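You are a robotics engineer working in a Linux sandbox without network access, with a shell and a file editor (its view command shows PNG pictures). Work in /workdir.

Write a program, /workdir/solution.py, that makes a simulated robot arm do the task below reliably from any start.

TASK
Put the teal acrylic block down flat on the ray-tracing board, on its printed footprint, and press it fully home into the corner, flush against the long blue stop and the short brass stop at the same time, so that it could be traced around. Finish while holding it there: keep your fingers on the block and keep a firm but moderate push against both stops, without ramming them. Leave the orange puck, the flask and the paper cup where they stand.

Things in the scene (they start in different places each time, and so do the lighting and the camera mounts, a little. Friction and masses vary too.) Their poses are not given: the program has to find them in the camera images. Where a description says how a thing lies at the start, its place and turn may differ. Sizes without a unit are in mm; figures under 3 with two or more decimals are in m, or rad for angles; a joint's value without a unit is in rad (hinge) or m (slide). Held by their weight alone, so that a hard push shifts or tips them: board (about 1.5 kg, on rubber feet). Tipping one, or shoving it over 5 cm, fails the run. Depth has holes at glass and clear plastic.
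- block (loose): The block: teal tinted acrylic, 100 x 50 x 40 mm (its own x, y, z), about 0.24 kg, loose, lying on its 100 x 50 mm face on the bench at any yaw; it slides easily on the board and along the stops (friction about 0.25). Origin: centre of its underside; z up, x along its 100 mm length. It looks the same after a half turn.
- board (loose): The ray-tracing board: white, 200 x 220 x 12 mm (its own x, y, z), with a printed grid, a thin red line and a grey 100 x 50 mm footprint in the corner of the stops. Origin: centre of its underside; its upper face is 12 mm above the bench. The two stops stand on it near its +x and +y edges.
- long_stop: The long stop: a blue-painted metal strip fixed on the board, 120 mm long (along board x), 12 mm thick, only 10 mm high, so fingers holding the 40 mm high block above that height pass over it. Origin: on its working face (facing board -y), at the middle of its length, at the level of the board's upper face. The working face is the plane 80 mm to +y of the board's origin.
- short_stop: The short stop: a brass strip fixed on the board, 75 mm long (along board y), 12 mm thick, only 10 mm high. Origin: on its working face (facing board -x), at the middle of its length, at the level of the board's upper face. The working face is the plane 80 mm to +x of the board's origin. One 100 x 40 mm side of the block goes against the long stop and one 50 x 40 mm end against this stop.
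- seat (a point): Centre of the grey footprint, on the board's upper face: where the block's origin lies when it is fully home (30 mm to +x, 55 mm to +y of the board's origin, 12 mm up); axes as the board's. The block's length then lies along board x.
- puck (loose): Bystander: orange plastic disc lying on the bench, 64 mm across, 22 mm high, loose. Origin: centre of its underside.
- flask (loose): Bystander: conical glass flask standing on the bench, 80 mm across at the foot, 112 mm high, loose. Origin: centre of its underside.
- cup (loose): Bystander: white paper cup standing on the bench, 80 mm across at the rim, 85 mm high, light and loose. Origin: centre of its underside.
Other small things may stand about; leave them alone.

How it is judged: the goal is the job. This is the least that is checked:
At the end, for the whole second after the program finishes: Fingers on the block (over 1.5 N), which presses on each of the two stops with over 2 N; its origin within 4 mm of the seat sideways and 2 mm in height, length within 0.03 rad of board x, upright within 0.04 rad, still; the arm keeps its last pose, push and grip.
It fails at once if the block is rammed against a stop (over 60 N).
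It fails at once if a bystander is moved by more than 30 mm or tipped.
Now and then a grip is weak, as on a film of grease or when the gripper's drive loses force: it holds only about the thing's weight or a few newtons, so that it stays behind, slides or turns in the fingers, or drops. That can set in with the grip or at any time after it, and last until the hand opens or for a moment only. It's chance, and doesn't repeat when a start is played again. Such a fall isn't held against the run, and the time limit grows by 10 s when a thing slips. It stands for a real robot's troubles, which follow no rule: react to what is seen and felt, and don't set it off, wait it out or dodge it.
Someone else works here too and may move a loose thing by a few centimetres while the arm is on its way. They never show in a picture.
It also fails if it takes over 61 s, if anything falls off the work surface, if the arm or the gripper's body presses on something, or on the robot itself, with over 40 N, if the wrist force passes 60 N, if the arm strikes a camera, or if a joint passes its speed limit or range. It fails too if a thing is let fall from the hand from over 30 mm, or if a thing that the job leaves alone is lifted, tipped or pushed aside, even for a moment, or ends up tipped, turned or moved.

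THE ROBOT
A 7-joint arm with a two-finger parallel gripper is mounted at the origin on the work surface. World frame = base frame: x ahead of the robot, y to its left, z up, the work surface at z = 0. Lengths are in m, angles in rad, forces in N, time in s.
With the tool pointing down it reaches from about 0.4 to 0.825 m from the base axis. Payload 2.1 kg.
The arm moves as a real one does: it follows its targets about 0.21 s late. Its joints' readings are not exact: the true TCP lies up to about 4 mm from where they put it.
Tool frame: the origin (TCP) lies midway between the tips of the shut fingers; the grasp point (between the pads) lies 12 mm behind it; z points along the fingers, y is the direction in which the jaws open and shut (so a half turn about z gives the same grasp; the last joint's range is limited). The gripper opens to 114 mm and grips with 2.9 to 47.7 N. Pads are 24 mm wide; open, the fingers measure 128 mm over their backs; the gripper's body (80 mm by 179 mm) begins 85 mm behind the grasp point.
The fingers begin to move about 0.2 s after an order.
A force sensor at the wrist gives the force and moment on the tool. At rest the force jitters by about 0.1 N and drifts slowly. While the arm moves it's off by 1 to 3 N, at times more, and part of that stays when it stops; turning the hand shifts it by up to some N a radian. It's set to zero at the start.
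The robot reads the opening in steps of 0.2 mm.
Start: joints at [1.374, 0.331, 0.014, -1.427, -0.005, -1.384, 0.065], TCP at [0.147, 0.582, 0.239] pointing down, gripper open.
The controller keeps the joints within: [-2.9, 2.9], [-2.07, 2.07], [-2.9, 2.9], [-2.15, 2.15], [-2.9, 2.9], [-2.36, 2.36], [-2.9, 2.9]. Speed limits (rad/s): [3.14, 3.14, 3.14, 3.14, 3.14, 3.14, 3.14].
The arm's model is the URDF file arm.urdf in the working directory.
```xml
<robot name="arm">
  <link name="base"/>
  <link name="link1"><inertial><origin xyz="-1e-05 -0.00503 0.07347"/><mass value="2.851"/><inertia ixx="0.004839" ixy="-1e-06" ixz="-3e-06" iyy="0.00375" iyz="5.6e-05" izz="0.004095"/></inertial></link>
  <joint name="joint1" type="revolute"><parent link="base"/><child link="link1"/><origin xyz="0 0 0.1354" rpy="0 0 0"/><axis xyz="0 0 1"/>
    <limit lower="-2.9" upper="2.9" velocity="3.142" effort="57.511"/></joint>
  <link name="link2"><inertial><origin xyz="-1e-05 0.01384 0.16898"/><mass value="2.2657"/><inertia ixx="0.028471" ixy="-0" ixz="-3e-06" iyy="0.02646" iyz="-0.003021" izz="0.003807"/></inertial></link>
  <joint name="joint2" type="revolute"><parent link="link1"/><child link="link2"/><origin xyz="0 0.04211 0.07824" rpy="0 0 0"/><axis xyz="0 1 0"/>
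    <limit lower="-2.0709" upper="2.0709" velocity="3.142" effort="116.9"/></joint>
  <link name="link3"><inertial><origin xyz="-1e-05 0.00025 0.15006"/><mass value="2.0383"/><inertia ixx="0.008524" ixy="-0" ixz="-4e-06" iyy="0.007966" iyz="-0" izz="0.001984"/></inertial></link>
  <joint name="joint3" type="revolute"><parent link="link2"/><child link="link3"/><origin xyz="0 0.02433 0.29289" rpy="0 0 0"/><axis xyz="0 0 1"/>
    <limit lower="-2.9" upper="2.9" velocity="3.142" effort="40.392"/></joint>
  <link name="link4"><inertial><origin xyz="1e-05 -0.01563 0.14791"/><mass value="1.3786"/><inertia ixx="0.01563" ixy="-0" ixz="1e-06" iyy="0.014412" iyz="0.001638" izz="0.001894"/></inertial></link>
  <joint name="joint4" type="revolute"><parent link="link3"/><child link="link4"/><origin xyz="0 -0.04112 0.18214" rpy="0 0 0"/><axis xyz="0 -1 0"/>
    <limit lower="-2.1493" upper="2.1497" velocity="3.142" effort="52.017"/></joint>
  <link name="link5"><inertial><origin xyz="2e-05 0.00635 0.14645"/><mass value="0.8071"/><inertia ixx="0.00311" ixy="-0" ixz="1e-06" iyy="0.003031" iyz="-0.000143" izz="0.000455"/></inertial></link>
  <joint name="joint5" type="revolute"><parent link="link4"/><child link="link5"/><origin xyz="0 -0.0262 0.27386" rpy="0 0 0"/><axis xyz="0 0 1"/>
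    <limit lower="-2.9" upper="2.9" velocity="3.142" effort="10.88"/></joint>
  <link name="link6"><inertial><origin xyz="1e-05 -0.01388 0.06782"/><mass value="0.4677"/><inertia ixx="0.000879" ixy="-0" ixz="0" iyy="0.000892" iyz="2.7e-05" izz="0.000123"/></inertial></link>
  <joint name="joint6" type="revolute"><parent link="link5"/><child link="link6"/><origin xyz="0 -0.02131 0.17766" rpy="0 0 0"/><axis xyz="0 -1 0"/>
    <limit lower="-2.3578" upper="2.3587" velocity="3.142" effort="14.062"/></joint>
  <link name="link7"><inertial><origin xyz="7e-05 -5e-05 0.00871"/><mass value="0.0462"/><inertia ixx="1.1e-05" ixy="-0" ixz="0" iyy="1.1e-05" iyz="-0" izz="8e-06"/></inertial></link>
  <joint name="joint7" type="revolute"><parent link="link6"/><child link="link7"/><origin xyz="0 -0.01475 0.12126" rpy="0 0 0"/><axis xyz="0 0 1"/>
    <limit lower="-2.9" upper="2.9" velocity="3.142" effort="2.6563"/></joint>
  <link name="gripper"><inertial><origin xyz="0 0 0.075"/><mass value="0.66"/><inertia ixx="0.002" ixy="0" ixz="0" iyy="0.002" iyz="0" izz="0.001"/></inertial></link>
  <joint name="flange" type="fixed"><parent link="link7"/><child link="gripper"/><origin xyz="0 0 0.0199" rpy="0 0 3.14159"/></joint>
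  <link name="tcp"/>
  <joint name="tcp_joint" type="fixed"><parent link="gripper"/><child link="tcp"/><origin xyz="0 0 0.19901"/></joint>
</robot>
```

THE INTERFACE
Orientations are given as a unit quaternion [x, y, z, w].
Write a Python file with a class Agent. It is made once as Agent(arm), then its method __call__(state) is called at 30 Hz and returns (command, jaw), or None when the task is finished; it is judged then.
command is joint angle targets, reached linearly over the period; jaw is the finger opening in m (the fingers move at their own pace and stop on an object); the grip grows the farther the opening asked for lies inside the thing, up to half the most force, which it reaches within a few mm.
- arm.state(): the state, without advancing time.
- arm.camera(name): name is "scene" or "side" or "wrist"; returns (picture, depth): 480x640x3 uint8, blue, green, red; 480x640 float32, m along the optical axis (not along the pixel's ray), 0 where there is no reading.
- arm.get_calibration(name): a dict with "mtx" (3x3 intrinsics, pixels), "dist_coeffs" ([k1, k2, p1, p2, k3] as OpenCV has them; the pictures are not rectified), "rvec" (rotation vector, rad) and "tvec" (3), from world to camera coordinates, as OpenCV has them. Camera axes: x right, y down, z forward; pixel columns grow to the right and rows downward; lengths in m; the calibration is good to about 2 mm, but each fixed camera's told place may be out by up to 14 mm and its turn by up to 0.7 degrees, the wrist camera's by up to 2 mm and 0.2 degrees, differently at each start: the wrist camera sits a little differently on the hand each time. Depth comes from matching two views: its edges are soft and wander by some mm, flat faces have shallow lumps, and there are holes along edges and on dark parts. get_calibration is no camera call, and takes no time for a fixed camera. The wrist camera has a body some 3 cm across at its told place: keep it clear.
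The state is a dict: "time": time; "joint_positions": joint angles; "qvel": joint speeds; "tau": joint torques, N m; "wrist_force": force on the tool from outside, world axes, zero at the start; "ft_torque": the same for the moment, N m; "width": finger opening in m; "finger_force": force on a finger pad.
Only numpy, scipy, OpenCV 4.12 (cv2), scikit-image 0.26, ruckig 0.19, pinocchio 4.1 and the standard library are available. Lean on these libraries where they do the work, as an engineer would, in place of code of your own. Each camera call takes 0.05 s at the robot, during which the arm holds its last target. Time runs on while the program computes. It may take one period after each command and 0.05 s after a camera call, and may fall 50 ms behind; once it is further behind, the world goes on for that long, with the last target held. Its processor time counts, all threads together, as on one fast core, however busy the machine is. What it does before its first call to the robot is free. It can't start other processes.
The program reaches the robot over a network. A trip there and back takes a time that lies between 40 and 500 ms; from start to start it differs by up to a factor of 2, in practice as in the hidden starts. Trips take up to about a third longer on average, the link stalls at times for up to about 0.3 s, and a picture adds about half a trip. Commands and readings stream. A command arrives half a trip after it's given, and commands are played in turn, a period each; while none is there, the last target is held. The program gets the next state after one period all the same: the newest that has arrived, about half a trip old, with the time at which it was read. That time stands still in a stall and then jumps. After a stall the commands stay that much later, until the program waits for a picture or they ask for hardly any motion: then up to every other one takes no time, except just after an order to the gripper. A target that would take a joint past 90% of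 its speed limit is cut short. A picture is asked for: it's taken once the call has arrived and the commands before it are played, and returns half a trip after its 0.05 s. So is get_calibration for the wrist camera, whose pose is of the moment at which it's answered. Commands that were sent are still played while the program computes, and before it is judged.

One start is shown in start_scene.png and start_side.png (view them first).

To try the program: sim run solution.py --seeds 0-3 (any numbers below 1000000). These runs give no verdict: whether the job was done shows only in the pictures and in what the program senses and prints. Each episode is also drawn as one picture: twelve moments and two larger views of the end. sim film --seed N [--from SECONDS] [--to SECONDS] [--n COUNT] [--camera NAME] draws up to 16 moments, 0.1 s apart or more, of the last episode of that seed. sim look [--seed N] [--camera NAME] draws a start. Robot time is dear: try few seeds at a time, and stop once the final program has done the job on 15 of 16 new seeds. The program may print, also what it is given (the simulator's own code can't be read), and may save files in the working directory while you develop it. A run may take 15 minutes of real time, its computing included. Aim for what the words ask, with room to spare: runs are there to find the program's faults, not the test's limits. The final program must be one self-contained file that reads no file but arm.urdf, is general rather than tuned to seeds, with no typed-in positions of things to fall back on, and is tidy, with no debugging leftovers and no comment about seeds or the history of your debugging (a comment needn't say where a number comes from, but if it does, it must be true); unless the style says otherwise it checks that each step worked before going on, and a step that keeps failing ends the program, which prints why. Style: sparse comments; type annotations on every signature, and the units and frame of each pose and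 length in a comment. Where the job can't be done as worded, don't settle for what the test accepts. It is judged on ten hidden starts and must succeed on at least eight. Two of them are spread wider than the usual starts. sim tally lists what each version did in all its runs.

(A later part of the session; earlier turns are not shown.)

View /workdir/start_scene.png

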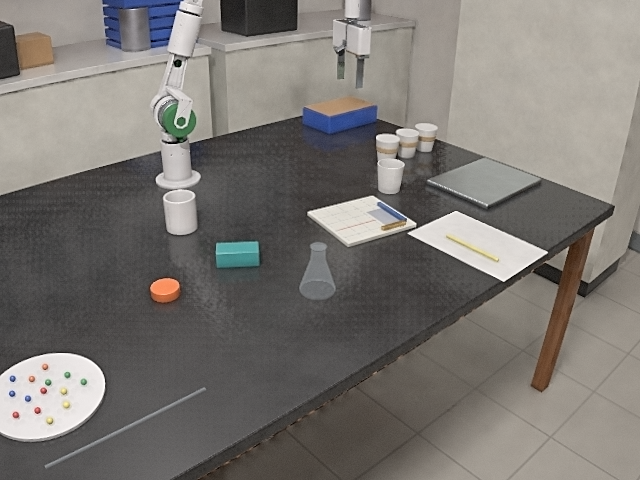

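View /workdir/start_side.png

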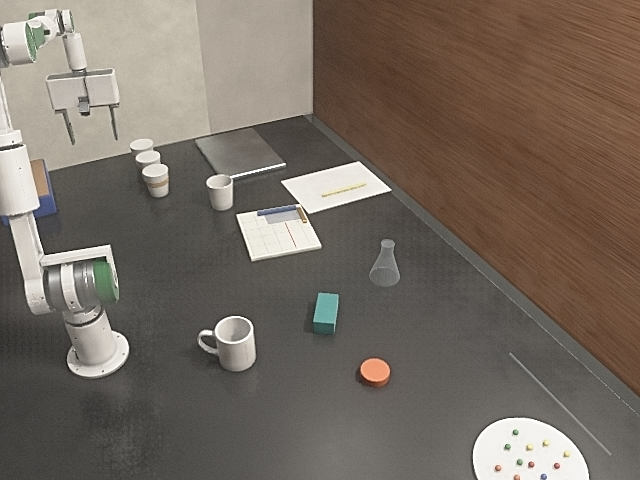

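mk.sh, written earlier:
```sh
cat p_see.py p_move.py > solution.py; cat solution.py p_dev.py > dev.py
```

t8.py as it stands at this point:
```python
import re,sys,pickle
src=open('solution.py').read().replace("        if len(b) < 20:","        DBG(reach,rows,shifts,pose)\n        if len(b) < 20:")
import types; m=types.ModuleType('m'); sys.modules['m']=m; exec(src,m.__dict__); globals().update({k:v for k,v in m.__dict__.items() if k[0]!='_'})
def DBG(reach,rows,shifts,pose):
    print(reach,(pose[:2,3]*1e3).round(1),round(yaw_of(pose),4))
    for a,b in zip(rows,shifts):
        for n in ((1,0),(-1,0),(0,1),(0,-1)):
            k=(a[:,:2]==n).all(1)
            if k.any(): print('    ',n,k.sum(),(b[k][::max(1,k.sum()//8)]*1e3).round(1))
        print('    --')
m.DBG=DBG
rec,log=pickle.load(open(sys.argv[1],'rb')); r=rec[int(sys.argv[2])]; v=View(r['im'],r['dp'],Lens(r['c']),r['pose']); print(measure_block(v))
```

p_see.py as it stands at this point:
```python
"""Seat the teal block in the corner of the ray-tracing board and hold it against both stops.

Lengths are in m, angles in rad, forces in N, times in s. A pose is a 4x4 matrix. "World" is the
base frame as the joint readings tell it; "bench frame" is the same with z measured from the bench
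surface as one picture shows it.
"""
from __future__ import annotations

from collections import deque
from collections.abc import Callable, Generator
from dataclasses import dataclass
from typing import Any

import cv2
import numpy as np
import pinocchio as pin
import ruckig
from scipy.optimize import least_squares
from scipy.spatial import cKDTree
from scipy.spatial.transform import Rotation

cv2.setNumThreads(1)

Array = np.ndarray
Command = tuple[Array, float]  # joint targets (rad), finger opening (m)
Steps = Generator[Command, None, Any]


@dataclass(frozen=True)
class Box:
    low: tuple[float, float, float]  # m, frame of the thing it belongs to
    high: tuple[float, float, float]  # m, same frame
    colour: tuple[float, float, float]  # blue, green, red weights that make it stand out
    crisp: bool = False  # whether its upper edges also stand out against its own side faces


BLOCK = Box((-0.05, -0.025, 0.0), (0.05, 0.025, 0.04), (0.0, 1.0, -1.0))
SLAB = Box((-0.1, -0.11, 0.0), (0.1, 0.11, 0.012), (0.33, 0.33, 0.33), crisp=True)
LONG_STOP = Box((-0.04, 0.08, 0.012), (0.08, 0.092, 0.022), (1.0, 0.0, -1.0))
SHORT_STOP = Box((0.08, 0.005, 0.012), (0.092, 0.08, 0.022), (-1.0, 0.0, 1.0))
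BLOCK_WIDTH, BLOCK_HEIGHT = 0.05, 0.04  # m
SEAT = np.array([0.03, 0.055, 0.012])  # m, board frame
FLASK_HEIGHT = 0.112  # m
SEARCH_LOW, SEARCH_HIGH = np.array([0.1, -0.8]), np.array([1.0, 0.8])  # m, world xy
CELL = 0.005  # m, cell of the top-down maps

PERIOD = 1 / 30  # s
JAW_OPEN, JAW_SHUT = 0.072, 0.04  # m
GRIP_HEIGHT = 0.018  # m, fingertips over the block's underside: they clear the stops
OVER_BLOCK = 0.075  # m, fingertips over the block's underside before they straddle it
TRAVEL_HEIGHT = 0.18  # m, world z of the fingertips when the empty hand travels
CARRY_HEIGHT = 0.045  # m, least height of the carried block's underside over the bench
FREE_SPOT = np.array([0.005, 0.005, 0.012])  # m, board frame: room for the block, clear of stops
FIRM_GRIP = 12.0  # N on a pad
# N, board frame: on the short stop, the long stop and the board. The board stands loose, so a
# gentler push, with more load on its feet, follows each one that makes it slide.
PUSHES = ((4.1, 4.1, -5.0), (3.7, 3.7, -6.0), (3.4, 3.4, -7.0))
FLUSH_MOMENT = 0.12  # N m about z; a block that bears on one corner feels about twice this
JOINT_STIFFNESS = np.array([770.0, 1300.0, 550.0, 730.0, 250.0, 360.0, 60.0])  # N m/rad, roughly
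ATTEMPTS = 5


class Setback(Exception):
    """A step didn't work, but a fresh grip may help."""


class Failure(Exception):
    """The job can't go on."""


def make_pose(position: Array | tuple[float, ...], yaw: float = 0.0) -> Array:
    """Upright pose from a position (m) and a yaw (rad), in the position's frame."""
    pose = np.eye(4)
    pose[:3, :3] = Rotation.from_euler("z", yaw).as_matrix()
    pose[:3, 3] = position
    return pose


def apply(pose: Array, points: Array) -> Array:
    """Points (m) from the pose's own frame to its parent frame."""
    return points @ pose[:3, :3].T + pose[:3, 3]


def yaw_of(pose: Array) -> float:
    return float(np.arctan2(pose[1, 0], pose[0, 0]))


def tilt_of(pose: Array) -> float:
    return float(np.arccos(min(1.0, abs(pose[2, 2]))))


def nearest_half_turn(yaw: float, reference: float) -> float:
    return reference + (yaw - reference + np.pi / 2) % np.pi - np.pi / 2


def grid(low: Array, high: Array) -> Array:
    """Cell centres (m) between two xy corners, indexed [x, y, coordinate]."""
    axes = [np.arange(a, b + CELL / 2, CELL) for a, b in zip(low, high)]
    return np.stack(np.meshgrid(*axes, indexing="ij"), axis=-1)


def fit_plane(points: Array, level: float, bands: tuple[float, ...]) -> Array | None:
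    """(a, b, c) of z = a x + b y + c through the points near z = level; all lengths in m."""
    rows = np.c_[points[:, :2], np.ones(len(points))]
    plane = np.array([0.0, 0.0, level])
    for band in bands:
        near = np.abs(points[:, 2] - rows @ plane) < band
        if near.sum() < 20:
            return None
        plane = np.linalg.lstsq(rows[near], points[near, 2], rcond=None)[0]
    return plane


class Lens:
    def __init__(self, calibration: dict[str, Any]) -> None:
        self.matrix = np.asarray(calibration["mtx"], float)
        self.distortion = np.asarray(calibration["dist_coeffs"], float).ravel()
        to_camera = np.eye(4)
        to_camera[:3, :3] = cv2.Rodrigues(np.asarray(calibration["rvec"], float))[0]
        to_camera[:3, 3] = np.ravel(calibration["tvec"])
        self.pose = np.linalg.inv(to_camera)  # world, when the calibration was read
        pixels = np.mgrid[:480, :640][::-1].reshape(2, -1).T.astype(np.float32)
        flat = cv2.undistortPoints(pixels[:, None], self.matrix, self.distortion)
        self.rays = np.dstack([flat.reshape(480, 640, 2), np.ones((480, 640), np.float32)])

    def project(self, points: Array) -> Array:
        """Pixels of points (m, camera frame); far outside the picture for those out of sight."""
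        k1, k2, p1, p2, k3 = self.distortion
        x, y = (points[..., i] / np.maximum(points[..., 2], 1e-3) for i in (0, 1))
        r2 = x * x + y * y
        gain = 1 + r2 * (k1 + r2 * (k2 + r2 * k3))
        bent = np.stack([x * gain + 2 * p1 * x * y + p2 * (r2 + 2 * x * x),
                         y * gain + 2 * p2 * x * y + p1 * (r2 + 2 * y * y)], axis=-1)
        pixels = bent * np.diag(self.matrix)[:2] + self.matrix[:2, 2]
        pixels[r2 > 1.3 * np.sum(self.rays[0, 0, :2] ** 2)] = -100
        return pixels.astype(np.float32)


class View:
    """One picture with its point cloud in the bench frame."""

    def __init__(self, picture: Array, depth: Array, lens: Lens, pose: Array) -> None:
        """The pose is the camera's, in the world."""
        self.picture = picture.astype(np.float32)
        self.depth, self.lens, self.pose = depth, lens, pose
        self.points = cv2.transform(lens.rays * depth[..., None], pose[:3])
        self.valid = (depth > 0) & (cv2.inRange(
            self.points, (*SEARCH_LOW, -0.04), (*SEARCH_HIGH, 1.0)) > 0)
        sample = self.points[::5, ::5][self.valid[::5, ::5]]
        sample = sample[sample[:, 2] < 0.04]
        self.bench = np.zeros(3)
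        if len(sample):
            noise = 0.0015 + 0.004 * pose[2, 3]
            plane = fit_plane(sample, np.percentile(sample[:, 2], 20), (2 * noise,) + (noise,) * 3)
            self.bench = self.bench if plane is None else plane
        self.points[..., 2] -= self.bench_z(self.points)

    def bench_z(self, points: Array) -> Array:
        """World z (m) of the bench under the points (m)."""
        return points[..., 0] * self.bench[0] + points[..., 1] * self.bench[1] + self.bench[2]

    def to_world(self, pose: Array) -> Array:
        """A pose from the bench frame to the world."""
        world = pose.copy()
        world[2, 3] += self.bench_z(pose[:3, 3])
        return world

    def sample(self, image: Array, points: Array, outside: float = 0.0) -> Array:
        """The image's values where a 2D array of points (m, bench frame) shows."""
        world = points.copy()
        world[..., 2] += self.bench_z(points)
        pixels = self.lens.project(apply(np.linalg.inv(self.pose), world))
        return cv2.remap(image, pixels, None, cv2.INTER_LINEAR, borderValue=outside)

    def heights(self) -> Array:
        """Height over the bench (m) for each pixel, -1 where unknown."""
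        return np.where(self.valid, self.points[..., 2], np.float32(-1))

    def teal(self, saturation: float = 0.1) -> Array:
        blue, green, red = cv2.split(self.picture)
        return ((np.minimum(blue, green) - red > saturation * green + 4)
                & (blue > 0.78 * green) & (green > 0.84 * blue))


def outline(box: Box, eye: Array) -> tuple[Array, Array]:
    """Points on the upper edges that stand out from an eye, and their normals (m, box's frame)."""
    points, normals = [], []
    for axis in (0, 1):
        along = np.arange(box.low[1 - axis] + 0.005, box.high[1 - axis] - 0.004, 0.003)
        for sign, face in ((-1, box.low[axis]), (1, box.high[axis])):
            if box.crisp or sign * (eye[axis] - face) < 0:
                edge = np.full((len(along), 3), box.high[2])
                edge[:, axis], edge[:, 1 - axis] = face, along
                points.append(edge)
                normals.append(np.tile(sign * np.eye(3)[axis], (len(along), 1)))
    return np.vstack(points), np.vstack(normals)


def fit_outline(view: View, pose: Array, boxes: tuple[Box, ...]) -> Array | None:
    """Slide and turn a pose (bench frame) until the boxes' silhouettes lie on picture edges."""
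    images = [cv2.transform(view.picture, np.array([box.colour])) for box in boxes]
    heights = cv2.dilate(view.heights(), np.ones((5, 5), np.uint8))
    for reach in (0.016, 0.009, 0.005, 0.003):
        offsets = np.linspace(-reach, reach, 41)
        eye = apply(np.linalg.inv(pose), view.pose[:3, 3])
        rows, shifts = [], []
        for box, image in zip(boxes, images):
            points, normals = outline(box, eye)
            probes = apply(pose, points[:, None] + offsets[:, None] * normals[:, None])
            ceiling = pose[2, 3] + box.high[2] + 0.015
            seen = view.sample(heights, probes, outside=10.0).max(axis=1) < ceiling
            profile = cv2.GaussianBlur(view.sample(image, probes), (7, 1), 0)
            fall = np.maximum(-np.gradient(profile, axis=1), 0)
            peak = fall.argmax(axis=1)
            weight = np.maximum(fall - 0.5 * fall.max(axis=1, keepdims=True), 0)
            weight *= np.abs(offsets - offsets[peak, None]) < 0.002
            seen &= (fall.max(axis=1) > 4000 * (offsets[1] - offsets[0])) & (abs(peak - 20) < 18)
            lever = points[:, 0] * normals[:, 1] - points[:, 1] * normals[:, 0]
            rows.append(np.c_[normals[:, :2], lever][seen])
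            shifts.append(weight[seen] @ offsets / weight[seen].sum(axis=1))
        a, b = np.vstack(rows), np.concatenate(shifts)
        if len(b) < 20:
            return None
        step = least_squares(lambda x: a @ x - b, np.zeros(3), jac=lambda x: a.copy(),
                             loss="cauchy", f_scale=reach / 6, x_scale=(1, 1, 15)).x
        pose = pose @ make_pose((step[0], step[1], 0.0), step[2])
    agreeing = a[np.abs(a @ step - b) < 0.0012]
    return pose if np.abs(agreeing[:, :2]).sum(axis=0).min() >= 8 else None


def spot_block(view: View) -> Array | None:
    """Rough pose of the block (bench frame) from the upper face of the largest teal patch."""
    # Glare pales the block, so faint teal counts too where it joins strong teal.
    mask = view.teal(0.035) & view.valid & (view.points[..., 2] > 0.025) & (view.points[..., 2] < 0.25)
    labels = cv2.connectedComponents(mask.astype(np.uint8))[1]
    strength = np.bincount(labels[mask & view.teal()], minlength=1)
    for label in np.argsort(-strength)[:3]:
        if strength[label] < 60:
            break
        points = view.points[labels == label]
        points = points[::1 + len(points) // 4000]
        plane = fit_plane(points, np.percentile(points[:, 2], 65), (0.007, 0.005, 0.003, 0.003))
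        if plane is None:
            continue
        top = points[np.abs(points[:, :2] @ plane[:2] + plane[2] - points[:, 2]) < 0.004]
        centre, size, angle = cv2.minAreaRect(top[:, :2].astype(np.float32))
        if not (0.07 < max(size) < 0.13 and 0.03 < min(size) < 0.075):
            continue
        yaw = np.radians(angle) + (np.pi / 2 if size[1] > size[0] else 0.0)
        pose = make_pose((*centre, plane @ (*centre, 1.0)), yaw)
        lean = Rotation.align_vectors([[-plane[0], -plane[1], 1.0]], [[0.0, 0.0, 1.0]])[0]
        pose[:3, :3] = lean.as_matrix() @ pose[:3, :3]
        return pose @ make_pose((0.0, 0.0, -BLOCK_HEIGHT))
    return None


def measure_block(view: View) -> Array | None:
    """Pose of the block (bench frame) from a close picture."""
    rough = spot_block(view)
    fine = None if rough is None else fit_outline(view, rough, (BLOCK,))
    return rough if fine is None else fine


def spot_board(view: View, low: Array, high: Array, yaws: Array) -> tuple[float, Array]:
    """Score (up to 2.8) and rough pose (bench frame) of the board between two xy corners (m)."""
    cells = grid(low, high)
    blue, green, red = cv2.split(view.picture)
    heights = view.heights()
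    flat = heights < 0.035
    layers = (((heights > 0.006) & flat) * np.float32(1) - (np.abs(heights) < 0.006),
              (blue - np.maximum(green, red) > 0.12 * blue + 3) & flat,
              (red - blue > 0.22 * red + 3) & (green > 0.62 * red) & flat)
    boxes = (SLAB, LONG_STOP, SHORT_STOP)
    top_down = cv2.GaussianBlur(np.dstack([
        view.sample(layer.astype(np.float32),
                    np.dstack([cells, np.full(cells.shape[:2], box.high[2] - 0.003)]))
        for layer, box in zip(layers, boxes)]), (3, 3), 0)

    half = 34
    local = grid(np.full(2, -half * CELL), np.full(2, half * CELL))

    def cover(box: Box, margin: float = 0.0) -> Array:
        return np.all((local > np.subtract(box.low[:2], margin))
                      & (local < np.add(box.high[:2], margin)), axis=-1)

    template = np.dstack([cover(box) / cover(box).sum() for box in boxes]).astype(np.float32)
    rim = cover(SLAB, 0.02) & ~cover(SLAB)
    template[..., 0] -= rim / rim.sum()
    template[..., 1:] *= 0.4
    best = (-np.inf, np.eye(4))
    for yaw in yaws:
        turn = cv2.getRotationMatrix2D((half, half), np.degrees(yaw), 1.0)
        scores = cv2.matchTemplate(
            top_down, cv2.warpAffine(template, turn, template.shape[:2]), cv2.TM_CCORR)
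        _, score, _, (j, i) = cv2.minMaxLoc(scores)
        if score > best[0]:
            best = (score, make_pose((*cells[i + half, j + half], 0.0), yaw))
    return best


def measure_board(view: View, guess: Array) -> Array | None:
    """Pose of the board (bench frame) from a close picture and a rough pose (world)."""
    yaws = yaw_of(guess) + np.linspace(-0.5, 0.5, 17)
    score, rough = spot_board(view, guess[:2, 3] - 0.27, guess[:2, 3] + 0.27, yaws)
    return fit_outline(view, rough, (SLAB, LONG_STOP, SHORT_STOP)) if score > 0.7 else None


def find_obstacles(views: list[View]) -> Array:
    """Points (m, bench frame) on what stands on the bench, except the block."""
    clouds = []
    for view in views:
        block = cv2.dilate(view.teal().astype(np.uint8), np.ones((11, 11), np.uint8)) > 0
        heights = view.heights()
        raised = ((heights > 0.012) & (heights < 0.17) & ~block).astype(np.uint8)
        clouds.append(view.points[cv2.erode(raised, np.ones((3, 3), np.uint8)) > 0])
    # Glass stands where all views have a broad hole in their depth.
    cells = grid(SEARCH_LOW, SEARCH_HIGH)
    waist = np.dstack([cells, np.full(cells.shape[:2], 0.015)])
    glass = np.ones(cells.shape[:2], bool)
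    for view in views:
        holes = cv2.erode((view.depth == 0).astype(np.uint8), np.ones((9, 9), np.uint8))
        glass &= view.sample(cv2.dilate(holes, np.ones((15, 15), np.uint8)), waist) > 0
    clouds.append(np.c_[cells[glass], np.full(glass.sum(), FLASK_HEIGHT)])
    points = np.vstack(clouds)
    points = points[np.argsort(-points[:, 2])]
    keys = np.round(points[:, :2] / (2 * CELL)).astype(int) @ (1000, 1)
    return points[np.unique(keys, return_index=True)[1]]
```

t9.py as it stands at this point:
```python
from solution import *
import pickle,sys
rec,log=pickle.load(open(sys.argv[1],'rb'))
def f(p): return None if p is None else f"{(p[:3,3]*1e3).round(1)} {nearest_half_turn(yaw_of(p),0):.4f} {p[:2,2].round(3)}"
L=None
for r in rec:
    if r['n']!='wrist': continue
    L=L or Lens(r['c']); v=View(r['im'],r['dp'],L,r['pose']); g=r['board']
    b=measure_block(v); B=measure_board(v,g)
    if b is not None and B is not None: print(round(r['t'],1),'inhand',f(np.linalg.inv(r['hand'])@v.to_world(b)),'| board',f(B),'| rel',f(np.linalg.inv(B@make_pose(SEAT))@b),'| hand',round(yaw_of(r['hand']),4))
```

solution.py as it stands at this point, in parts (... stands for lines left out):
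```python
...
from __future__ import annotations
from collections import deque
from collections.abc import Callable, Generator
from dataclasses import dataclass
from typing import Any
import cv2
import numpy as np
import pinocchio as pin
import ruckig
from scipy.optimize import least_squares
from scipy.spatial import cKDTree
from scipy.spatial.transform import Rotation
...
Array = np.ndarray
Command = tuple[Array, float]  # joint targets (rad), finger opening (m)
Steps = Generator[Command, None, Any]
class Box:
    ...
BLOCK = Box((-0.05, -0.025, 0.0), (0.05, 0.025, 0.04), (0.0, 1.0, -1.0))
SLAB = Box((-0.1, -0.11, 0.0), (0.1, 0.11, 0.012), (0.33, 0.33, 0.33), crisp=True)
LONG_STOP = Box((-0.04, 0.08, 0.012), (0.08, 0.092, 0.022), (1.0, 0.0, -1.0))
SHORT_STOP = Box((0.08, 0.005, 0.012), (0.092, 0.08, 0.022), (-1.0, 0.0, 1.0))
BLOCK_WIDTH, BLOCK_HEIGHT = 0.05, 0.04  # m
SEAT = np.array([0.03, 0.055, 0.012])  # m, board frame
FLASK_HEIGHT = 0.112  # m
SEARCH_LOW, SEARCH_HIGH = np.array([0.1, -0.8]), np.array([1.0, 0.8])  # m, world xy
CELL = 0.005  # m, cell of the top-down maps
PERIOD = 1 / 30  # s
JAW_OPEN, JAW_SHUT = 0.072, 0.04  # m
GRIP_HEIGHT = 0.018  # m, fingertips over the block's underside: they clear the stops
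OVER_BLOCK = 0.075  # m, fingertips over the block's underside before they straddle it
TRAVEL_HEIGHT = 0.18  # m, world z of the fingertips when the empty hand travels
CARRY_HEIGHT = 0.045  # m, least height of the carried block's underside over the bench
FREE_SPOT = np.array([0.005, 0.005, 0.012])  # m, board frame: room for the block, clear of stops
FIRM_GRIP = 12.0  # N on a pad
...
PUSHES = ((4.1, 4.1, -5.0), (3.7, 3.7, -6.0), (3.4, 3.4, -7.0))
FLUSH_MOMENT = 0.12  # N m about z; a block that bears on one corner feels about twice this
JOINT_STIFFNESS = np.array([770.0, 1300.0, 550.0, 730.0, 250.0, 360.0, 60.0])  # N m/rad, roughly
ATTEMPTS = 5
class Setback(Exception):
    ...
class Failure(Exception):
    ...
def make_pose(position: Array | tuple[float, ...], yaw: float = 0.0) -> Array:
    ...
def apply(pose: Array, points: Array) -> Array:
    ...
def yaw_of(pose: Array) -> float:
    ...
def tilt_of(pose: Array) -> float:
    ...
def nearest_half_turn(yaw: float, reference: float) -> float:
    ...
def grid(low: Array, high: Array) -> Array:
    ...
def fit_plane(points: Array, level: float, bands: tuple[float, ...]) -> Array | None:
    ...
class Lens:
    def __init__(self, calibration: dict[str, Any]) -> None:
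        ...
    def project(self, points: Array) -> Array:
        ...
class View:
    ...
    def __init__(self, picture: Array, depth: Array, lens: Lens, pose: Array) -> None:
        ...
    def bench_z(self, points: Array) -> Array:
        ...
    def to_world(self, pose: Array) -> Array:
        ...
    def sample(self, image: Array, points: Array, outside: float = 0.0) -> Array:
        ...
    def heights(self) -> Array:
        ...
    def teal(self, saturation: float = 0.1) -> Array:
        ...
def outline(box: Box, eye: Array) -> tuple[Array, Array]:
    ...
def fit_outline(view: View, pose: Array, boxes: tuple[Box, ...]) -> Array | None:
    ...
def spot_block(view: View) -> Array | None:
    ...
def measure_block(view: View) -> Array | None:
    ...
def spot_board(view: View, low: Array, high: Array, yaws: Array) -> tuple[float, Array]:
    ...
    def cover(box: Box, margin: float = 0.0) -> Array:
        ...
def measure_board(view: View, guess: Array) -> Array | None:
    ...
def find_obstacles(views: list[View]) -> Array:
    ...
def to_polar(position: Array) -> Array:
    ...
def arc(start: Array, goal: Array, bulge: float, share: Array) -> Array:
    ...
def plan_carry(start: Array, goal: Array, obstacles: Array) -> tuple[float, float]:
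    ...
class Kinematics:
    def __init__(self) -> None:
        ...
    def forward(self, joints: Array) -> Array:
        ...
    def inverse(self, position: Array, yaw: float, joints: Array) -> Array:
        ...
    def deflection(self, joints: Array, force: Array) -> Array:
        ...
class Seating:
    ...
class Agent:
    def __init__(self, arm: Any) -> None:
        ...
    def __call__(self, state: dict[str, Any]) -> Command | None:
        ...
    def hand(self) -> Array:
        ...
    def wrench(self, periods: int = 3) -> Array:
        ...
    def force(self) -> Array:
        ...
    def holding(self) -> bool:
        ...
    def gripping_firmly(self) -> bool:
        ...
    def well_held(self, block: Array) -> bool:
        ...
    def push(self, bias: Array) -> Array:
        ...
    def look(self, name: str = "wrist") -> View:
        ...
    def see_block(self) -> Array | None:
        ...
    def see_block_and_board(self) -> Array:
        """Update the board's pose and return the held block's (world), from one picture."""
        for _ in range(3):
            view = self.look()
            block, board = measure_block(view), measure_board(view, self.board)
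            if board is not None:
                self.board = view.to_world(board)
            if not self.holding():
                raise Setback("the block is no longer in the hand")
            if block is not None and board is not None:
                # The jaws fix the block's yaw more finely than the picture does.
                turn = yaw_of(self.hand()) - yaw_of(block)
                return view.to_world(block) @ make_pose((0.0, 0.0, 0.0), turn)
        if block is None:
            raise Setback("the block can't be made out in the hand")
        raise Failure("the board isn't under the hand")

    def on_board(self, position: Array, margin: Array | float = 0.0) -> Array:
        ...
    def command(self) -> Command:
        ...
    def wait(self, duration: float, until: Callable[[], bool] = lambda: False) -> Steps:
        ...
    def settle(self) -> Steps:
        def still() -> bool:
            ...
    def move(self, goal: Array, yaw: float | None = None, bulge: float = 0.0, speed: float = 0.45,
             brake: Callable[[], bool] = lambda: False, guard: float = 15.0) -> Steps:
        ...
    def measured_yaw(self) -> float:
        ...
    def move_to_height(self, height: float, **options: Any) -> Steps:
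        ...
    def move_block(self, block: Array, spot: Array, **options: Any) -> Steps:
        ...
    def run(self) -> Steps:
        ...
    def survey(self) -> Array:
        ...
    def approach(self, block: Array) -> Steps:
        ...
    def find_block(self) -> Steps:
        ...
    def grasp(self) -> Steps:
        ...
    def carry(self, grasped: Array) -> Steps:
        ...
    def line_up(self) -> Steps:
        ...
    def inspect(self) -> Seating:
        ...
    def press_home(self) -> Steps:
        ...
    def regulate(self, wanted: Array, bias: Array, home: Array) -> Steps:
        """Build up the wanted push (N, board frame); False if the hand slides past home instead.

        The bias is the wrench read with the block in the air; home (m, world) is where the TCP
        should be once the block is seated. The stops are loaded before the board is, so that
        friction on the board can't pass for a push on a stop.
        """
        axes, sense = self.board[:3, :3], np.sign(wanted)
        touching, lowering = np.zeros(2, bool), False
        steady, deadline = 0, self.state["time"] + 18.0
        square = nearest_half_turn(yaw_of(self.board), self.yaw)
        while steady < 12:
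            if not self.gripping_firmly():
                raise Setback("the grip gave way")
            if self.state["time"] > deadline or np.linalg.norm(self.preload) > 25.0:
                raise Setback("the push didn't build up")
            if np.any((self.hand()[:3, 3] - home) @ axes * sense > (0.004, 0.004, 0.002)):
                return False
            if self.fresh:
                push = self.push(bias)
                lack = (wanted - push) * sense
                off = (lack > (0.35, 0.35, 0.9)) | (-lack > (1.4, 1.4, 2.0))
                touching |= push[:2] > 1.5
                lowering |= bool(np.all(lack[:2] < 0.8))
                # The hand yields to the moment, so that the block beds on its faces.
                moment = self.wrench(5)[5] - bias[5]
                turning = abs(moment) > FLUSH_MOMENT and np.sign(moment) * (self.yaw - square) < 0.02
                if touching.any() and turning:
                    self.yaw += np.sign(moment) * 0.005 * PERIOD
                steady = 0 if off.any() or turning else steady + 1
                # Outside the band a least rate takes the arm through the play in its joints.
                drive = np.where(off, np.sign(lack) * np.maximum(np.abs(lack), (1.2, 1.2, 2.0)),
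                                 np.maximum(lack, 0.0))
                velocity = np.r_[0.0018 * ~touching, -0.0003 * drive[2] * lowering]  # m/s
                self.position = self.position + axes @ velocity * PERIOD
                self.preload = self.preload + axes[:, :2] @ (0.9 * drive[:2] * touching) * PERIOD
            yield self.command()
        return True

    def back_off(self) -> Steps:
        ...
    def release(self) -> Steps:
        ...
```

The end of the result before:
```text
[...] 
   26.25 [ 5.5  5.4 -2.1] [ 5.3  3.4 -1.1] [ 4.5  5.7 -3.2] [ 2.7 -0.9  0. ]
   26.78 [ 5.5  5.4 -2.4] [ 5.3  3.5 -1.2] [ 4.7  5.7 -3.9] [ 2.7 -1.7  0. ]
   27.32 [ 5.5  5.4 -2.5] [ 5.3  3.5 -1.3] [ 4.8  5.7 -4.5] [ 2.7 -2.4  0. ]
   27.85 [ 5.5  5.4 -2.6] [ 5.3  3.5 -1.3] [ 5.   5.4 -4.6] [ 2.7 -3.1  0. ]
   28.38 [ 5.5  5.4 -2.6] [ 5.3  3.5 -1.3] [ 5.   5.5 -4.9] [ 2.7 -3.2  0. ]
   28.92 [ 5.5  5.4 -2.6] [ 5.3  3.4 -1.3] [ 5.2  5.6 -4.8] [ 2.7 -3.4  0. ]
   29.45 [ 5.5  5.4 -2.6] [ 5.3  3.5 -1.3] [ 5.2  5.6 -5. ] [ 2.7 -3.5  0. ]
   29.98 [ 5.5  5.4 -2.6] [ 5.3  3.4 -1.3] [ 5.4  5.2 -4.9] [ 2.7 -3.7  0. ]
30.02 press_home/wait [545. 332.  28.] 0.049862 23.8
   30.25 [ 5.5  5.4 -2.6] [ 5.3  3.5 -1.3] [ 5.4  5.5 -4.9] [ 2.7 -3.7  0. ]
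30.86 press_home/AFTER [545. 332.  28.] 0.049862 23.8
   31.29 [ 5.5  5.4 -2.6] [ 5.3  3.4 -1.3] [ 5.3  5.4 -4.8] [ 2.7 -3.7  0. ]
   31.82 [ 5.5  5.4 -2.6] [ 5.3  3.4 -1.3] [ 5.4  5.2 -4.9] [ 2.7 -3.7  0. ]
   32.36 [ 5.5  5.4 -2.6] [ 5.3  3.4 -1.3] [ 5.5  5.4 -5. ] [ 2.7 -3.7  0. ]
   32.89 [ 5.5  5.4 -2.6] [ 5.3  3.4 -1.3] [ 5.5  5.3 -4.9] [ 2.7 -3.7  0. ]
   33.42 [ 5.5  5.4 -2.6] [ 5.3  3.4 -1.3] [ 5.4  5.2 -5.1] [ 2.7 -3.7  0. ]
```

```bash
cd /workdir; sed -i 's/print(measure_block(v))/print(measure_block(v)[:3,3]);print(measure_board(v,r["board"])[:3,3],v.bench,r["c"]["mtx"],r["c"]["dist_coeffs"],(np.linalg.inv(r["hand"])@r["pose"])[:3,3])/; s/^def DBG(reach,rows,shifts,pose):/def DBG(reach,rows,shifts,pose):\n    if reach>.003: return/' t8.py; for i in 21 23 14; do python3 t8.py data/run_0$i.pkl -1;  python3 t9.py data/run_0$i.pkl; done
python3 -c "
import pickle,cv2,numpy as np
cv2.imwrite('m.png',cv2.resize(np.hstack([pickle.load(open(f'data/run_0{i}.pkl','rb'))[0][-1]['im'][130:440,160:400] for i in (21,23,14)]),None,fx=2.6,fy=2.6,interpolation=cv2.INTER_CUBIC))"
```

View /workdir/m.png

```text
0.003 [498.5 143.4] 0.2955
     (-1, 0) 14 [ 0.2  0.2  0.1  0.   0.1 -0.  -0.1 -0.1 -0.1 -0.1  0.  -0.1 -0.2 -0.1]
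     (0, 1) 31 [-0.1 -0.  -0.2 -0.3 -0.5 -0.6 -0.5 -0.4 -0.5 -0.6 -0.7]
     (0, -1) 14 [-1.5 -1.2 -0.9 -0.8 -1.  -0.9 -1.  -1.  -1.1 -1.1 -0.9 -0.8 -0.9 -0.8]
    --
[0.49858725 0.14313988 0.01198186]
0.003 [482.9  83.5] 0.2865
     (1, 0) 71 [-0.1  0.1 -0.   0.1  0.   0.1  0.   0.   0. ]
     (0, 1) 34 [-2.  -2.  -2.1 -2.1 -2.  -2.  -2.1 -2.  -2. ]
     (0, -1) 56 [-0.2  0.  -0.2 -0.1 -0.2 -0.2 -0.2 -0.3]
    --
     (0, 1) 18 [-1.8 -1.7 -1.7 -1.7 -1.7 -1.8 -1.7 -1.7 -1.7]
    --
     (-1, 0) 7 [0.1 0.2 0.2 0.2 0.2 0.2 0.1]
     (0, 1) 1 [-1.6]
     (0, -1) 1 [0.5]
    --
[0.48291429 0.08351388 0.        ] [-0.00350893 -0.00450934  0.00155048] [[371.49942955   0.         317.81248476]
 [  0.         371.49942955 242.0267846 ]
 [  0.           0.           1.        ]] [-0.05702747  0.          0.          0.          0.        ] [ 0.08243619 -0.01742928  0.17876402]
5.0 inhand [  -5.9   -3.1 -180.3] 0.0049 [-0.001 -0.001] | board [483.   76.5   0. ] 0.2862 [0. 0.] | rel [-172.7 -289.   -12.3] -0.6766 [-0.002  0.   ] | hand -0.3953
12.0 inhand [  0.4  -1.7 -18.1] 0.0024 [ 0.    -0.001] | board [482.7  81.2   0. ] 0.2869 [0. 0.] | rel [-21.3 -49.   33.6] -0.0047 [ 0.    -0.001] | hand 0.2797
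13.4 inhand [  0.6  -1.7 -18.1] 0.0033 [0.    0.001] | board [482.6  83.3   0. ] 0.2864 [0. 0.] | rel [-4.2 -6.  16.3] 0.0035 [0.    0.001] | hand 0.2867
14.6 inhand [  0.5  -1.7 -18.1] 0.0032 [ 0.001 -0.   ] | board [482.6  83.4   0. ] 0.2868 [0. 0.] | rel [-4.  -4.1  2. ] 0.0030 [ 0.001 -0.   ] | hand 0.2865
30.0 inhand [  0.5  -1.8 -18.1] 0.0025 [0.001 0.003] | board [482.9  83.5   0. ] 0.2870 [0. 0.] | rel [ 1.9 -2.2 -0. ] 0.0035 [0.001 0.005] | hand 0.288
0.003 [498.1 338.9] 2.8919
     (1, 0) 14 [-0.1 -0.1 -0.1 -0.1 -0.  -0.   0.  -0.1  0.1  0.1  0.1  0.1  0.1  0.2]
     (0, 1) 15 [-0.8 -0.8 -0.8 -0.9 -0.9 -1.  -0.9 -0.9 -1.  -0.8 -0.8 -1.1 -1.1 -1.4
 -1.4]
     (0, -1) 31 [-0.8 -0.6 -0.6 -0.4 -0.6 -0.4 -0.4 -0.2 -0.  -0.1  0.1]
    --
[0.49799627 0.33863883 0.01202972]
0.003 [453.8 295.3] -0.2596
     (1, 0) 71 [-0.1  0.  -0.   0.1  0.1  0.1  0.1 -0.1 -0.1]
     (0, 1) 32 [-1.8 -1.8 -1.7 -1.6 -1.6 -1.6 -1.7 -1.7]
     (0, -1) 55 [-0.1  0.  -0.1 -0.3 -0.2 -0.2 -0.2 -0.3 -0.3 -0.4]
    --
     (0, 1) 18 [-1.5 -1.4 -1.5 -1.5 -1.5 -1.5 -1.5 -1.4 -1.4]
    --
     (-1, 0) 8 [0.  0.1 0.1 0.1 0.2 0.2 0.1 0. ]
     (0, 1) 1 [-1.2]
     (0, -1) 1 [0.3]
    --
[0.45383881 0.29531643 0.        ] [-0.00221308 -0.00560805  0.00262361] [[371.49942955   0.         317.81248476]
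 [  0.         371.49942955 242.0267846 ]
 [  0.           0.           1.        ]] [-0.05702747  0.          0.          0.          0.        ] [ 0.0824354  -0.01742257  0.17875728]
12.3 inhand [ -0.   -1.2 -18. ] 0.0044 [-0.002 -0.   ] | board [452.9 293.6   0. ] -0.2589 [0. 0.] | rel [-19.6 -43.4  33.2] -0.0002 [-0.002 -0.   ] | hand -0.2635
13.7 inhand [  0.2  -1.1 -18. ] 0.0025 [-0.002 -0.   ] | board [453.8 295.2   0. ] -0.2588 [0. 0.] | rel [-4.4 -5.6 16.3] 0.0029 [-0.002 -0.001] | hand -0.2584
14.9 inhand [  0.3  -1.2 -18. ] 0.0018 [-0.002 -0.   ] | board [453.6 295.5   0. ] -0.2585 [0. 0.] | rel [-3.7 -4.6  2.1] 0.0013 [-0.002  0.   ] | hand -0.2591
30.8 inhand [  0.2  -1.2 -18. ] 0.0004 [-0.001  0.   ] | board [453.8 295.3   0. ] -0.2592 [0. 0.] | rel [ 1.6 -1.8  0. ] 0.0025 [0.001 0.003] | hand -0.2571
0.003 [594.9 269.2] 2.9109
     (1, 0) 14 [ 0.1 -0.  -0.  -0.1  0.   0.   0.1  0.   0.   0.1  0.  -0.1 -0.1 -0. ]
     (0, 1) 17 [-0.5 -0.5 -0.5 -0.5 -0.3 -0.1 -0.1  0.5  0.6]
     (0, -1) 25 [-0.1 -0.3 -0.4 -0.6 -0.8 -1.6  1.8  1.8 -1.5]
    --
[0.59479285 0.26897056 0.0125796 ]
0.003 [553.1 221.1] -0.2178
     (1, 0) 71 [-0.3 -0.   0.   0.1  0.   0.1  0.1  0.1  0.2]
     (0, 1) 33 [0.5 0.6 0.4 0.4 0.3 0.3 0.3 0.3 0.2]
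     (0, -1) 56 [0.3 0.3 0.3 0.2 0.2 0.2 0.1 0.1]
    --
    --
     (-1, 0) 9 [0.4 0.5 0.6 0.6 0.6 0.5 0.5 0.4 0.3]
     (0, 1) 1 [0.2]
     (0, -1) 1 [-0.6]
    --
[0.5531     0.22107399 0.        ] [-0.00258978 -0.0061987  -0.0002966 ] [[371.49942955   0.         317.81248476]
 [  0.         371.49942955 242.0267846 ]
 [  0.           0.           1.        ]] [-0.05702747  0.          0.          0.          0.        ] [ 0.08243732 -0.01743416  0.17875818]
12.4 inhand [  0.3  -0.2 -17.5] 0.0072 [-0.  0.] | board [552.5 221.5   0. ] -0.2178 [0. 0.] | rel [-24.7 -37.1  37.1] -0.0383 [-0.     0.001] | hand -0.2633
13.7 inhand [  0.6   0.  -17.5] 0.0113 [0.001 0.003] | board [552.9 221.    0. ] -0.2170 [0. 0.] | rel [-4.2 -3.2 16.4] 0.0104 [0.    0.002] | hand -0.2179
14.9 inhand [  0.6  -0.2 -17.5] 0.0080 [0.001 0.001] | board [552.9 221.1   0. ] -0.2166 [0. 0.] | rel [-4.2 -4.5  2.1] 0.0075 [0.002 0.002] | hand -0.2171
25.4 inhand [  0.6   0.4 -17.5] -0.0055 [0. 0.] | board [553.1 221.1   0. ] -0.2178 [0. 0.] | rel [0.4 0.8 0.6] -0.0063 [0.004 0.004] | hand -0.2186
```

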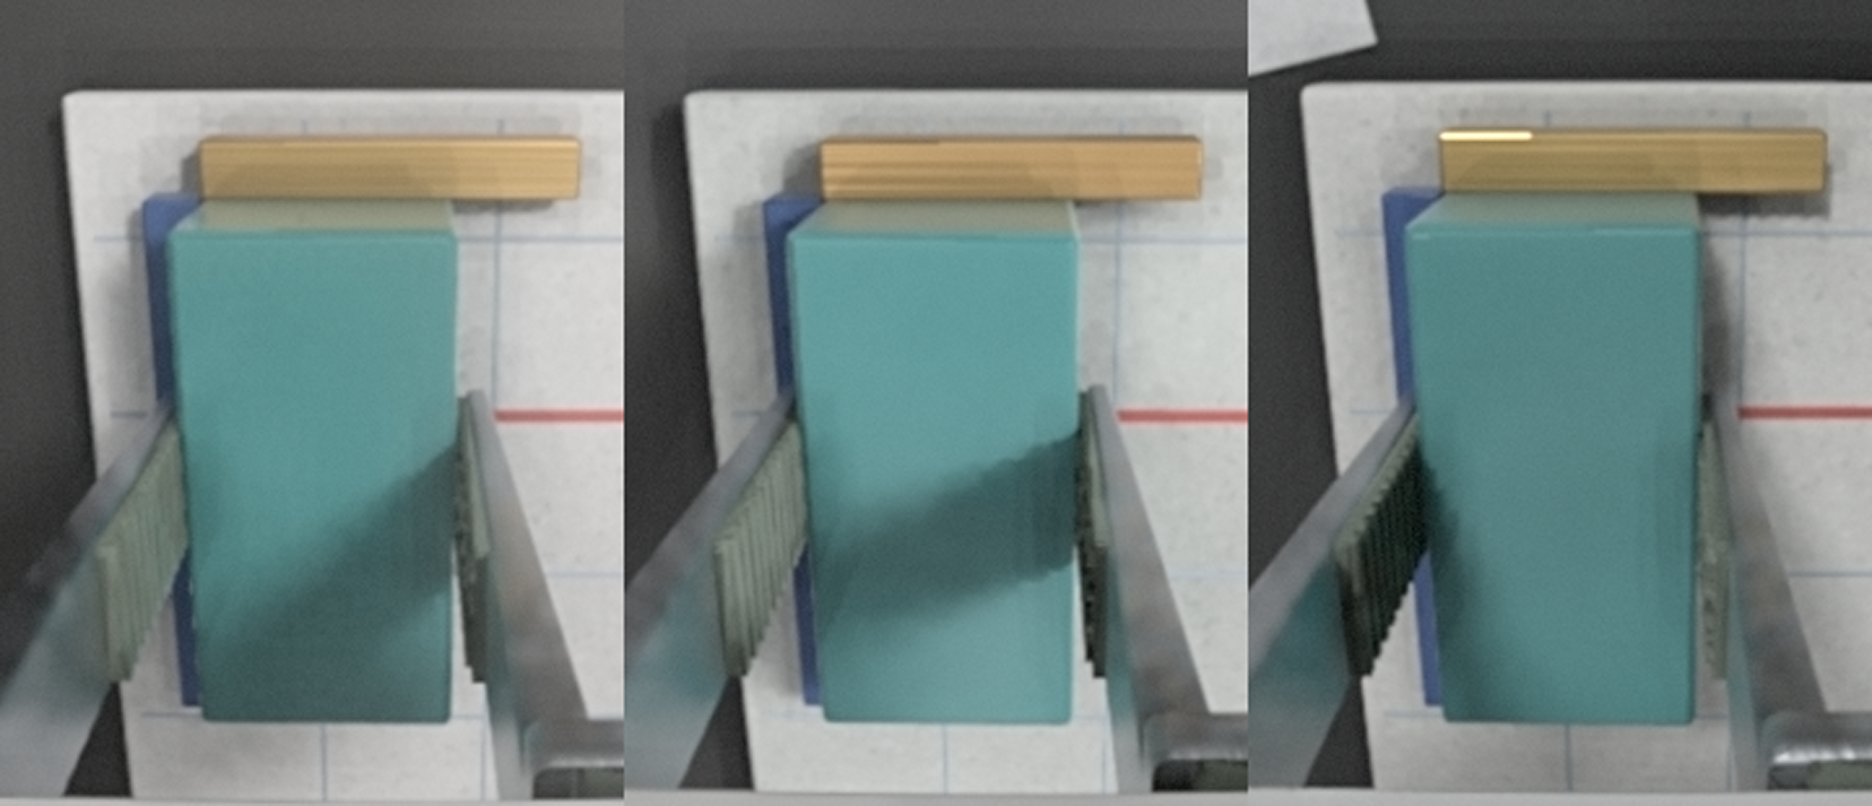

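```bash
cd /workdir; python3 - <<'E'
s=open('p_see.py').read()
s=s.replace("        self.bench = np.zeros(3)\n","        self.zoom = 1.0  # how much larger things look than their depth suggests\n        self.bench = np.zeros(3)\n")
s=s.replace('''        world[..., 2] += self.bench_z(points)
        pixels''','''        world[..., :2] += (self.zoom - 1) * (points[..., :2] - self.pose[:2, 3])
        world[..., 2] += self.bench_z(points)
        pixels''')
s=s.replace('''def fit_outline(view: View, pose: Array, boxes: tuple[Box, ...]) -> Array | None:
    """Slide and turn a pose (bench frame) until the boxes' silhouettes lie on picture edges."""''','''def fit_outline(view: View, pose: Array, boxes: tuple[Box, ...],
                fit_zoom: bool = False) -> Array | None:
    """Slide and turn a pose (bench frame) until the boxes' outlines lie on the picture's edges."""''')
s=s.replace("            rows.append(np.c_[normals[:, :2], lever][seen])","            spread = np.sum((points - eye) * normals, axis=1) * fit_zoom\n            rows.append(np.c_[normals[:, :2], lever, spread][seen])")
s=s.replace('''        step = least_squares(lambda x: a @ x - b, np.zeros(3), jac=lambda x: a.copy(),
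                             loss="cauchy", f_scale=reach / 6, x_scale=(1, 1, 15)).x
''','''        # A weak prior keeps the zoom at one where the edges don't tell it.
        a, b = np.vstack([a, (0, 0, 0, 0.05)]), np.r_[b, 0.05 * (1 - view.zoom) * fit_zoom]
        step = least_squares(lambda x: a @ x - b, np.zeros(4), jac=lambda x: a.copy(),
                             loss="cauchy", f_scale=reach / 6, x_scale=(1, 1, 15, 15)).x
        view.zoom = float(np.clip(view.zoom + step[3], 0.97, 1.03))
''')
s=s.replace('''    return fit_outline(view, rough, (SLAB, LONG_STOP, SHORT_STOP)) if score > 0.7 else None''','''    if score < 0.7:
        return None
    return fit_outline(view, rough, (SLAB, LONG_STOP, SHORT_STOP), fit_zoom=True)''')
s=s.replace('''    """Pose of the board (bench frame) from a close picture and a rough pose (world)."""''','''    """Pose of the board (bench frame) from a close view and a guess (world); sets the view's zoom."""''')
open('p_see.py','w').write(s)
s=open('p_move.py').read()
s=s.replace("            block, board = measure_block(view), measure_board(view, self.board)\n","            board = measure_board(view, self.board)\n            block = measure_block(view)\n")
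s=s.replace("(-lack > (1.4, 1.4, 2.0))","(-lack > (1.0, 1.0, 2.0))")
open('p_move.py','w').write(s)
E
sh mk.sh; sed -i 's/b=measure_block(v); B=measure_board(v,g)/B=measure_board(v,g); b=measure_block(v)/; s/round(yaw_of(r\[.hand.\]),4))/round(v.zoom,4))/' t9.py; for f in data/run_00[5-9].pkl data/run_0[12]*; do python3 t9.py $f | tail -1; done; python3 t9.py data/run_021.pkl
```

```text
22.9 inhand [ -0.4  -0.3 -17.7] 0.0044 [ 0.002 -0.007] | board [394.4 238.6   0. ] 0.0654 [0. 0.] | rel [0.6 0.  0.4] 0.0051 [ 0.004 -0.003] | hand 0.994
23.4 inhand [  0.7  -0.7 -17.4] 0.0053 [ 0.003 -0.007] | board [445.4 217.4   0. ] -0.1734 [0. 0.] | rel [ 0.8 -0.2  0.8] -0.0006 [ 0.006 -0.001] | hand 1.0011
33.1 inhand [ -0.4  -1.  -18.6] 0.0027 [-0.    -0.002] | board [455.7 179.1   0. ] -0.1016 [0. 0.] | rel [ 0.6 -0.2  0.6] -0.0047 [0.003 0.003] | hand 0.9997
45.6 inhand [ -1.2  -0.9 -19.1] 0.0100 [-0.004 -0.004] | board [538.5 136.1   0. ] -0.3362 [0. 0.] | rel [ 0.6 -1.   0.2] -0.0071 [0.001 0.001] | hand 0.994
25.4 inhand [ -0.3  -1.2 -17.9] 0.0087 [ 0.    -0.003] | board [470.8 159.7   0. ] 0.2215 [0. 0.] | rel [0.9 0.  0.4] 0.0075 [0.006 0.001] | hand 0.9927
25.9 inhand [  0.2  -1.2 -17.5] 0.0028 [-0.     0.004] | board [456.9 179.9   0. ] -0.1048 [0. 0.] | rel [0.7 0.  0.5] 0.0038 [-0.     0.005] | hand 0.9997
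26.6 inhand [  0.7   0.4 -17.5] -0.0072 [0.002 0.003] | board [553.2 221.3   0. ] -0.2183 [0. 0.] | rel [0.6 0.6 0.5] -0.0082 [0.003 0.005] | hand 1.0023
30.2 inhand [ -0.   -0.3 -17.6] 0.0048 [0.003 0.002] | board [553.6 216.3   0. ] 0.2219 [0. 0.] | rel [ 0.9 -0.4  0.5] 0.0045 [-0.     0.006] | hand 0.9986
25.4 inhand [  0.1  -1.2 -17.5] 0.0027 [-0.005  0.002] | board [455.7 179.1   0. ] -0.1019 [0. 0.] | rel [0.6 0.  0.5] 0.0035 [-0.001  0.006] | hand 0.9997
25.4 inhand [  1.    0.4 -17.5] -0.0071 [0. 0.] | board [553.2 221.3   0. ] -0.2184 [0. 0.] | rel [0.6 0.6 0.6] -0.0074 [0.004 0.004] | hand 1.0024
28.1 inhand [  0.2  -0.3 -17.7] 0.0045 [-0.002  0.001] | board [552.9 215.6   0. ] 0.2260 [0. 0.] | rel [ 1.  -0.3  0.5] 0.0053 [0.002 0.005] | hand 0.9986
45.8 inhand [ -1.8  -1.2 -18.9] 0.0097 [ 0.011 -0.003] | board [470.6 159.7   0. ] 0.2211 [0. 0.] | rel [1.  0.  0.7] 0.0081 [0.012 0.001] | hand 0.9927
26.7 inhand [  0.7  -0.1 -19.8] 0.0041 [-0.003 -0.005] | board [553.  215.6   0. ] 0.2259 [0. 0.] | rel [ 0.8 -0.2  0.5] 0.0079 [ 0.001 -0.003] | hand 0.9987
27.0 inhand [  0.2  -1.4 -17.9] 0.0074 [ 0.002 -0.006] | board [595.5 112.9   0. ] -0.3805 [0. 0.] | rel [ 0.7 -0.2  0.5] 0.0075 [ 0.005 -0.002] | hand 0.9947
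27.0 inhand [ -0.9   1.1 -17.9] -0.0003 [-0.001  0.003] | board [535.1 231.6   0. ] -0.2813 [0. 0.] | rel [0.3 0.5 0.3] 0.0004 [0.003 0.006] | hand 0.9958
32.1 inhand [ -0.9  -1.2 -17.8] 0.0096 [-0.    -0.005] | board [470.7 159.7   0. ] 0.2210 [0. 0.] | rel [0.9 0.1 0.3] 0.0086 [ 0.002 -0.001] | hand 0.9927
30.0 inhand [ -0.9  -1.4 -18.1] 0.0028 [0.001 0.003] | board [483.2  82.1   0. ] 0.2873 [0. 0.] | rel [ 0.7 -0.4 -0. ] 0.0035 [0.001 0.005] | hand 0.9897
29.9 inhand [ -1.3  -1.7 -18. ] 0.0041 [-0.002  0.005] | board [476.2 152.3   0. ] -0.1919 [0. 0.] | rel [1.  0.1 0.2] 0.0067 [0.003 0.006] | hand 0.9907
30.8 inhand [ -1.   -0.8 -18. ] 0.0010 [-0.001  0.   ] | board [453.4 294.3   0. ] -0.2586 [0. 0.] | rel [ 0.6 -0.3  0. ] 0.0025 [0.001 0.003] | hand 0.9913
30.6 inhand [ -0.4   1.  -18. ] 0.0062 [ 0.008 -0.003] | board [495.7 290.9   0. ] -0.3646 [0. 0.] | rel [ 0.6 -0.2  0.5] 0.0047 [0.008 0.003] | hand 0.9961
5.0 inhand [  -3.4   -2.8 -180.3] 0.0047 [-0.001 -0.001] | board [484.4  73.1   0. ] 0.2868 [0. 0.] | rel [-171.  -286.7  -12.3] -0.6775 [-0.002  0.   ] | hand 1.0191
12.0 inhand [ -0.9  -1.3 -18.1] 0.0032 [ 0.    -0.001] | board [482.5  82.2   0. ] 0.2876 [0. 0.] | rel [-22.7 -49.6  33.6] -0.0047 [ 0.    -0.001] | hand 0.99
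13.4 inhand [ -0.7  -1.2 -18.1] 0.0044 [0.    0.001] | board [482.9  82.    0. ] 0.2871 [0. 0.] | rel [-5.4 -4.3 16.3] 0.0040 [0.    0.001] | hand 0.99
14.6 inhand [ -0.8  -1.2 -18.1] 0.0042 [ 0.001 -0.   ] | board [482.9  82.    0. ] 0.2875 [0. 0.] | rel [-5.2 -2.3  2. ] 0.0032 [ 0.001 -0.   ] | hand 0.9899
30.0 inhand [ -0.9  -1.4 -18.1] 0.0028 [0.001 0.003] | board [483.2  82.1   0. ] 0.2873 [0. 0.] | rel [ 0.7 -0.4 -0. ] 0.0035 [0.001 0.005] | hand 0.9897
```

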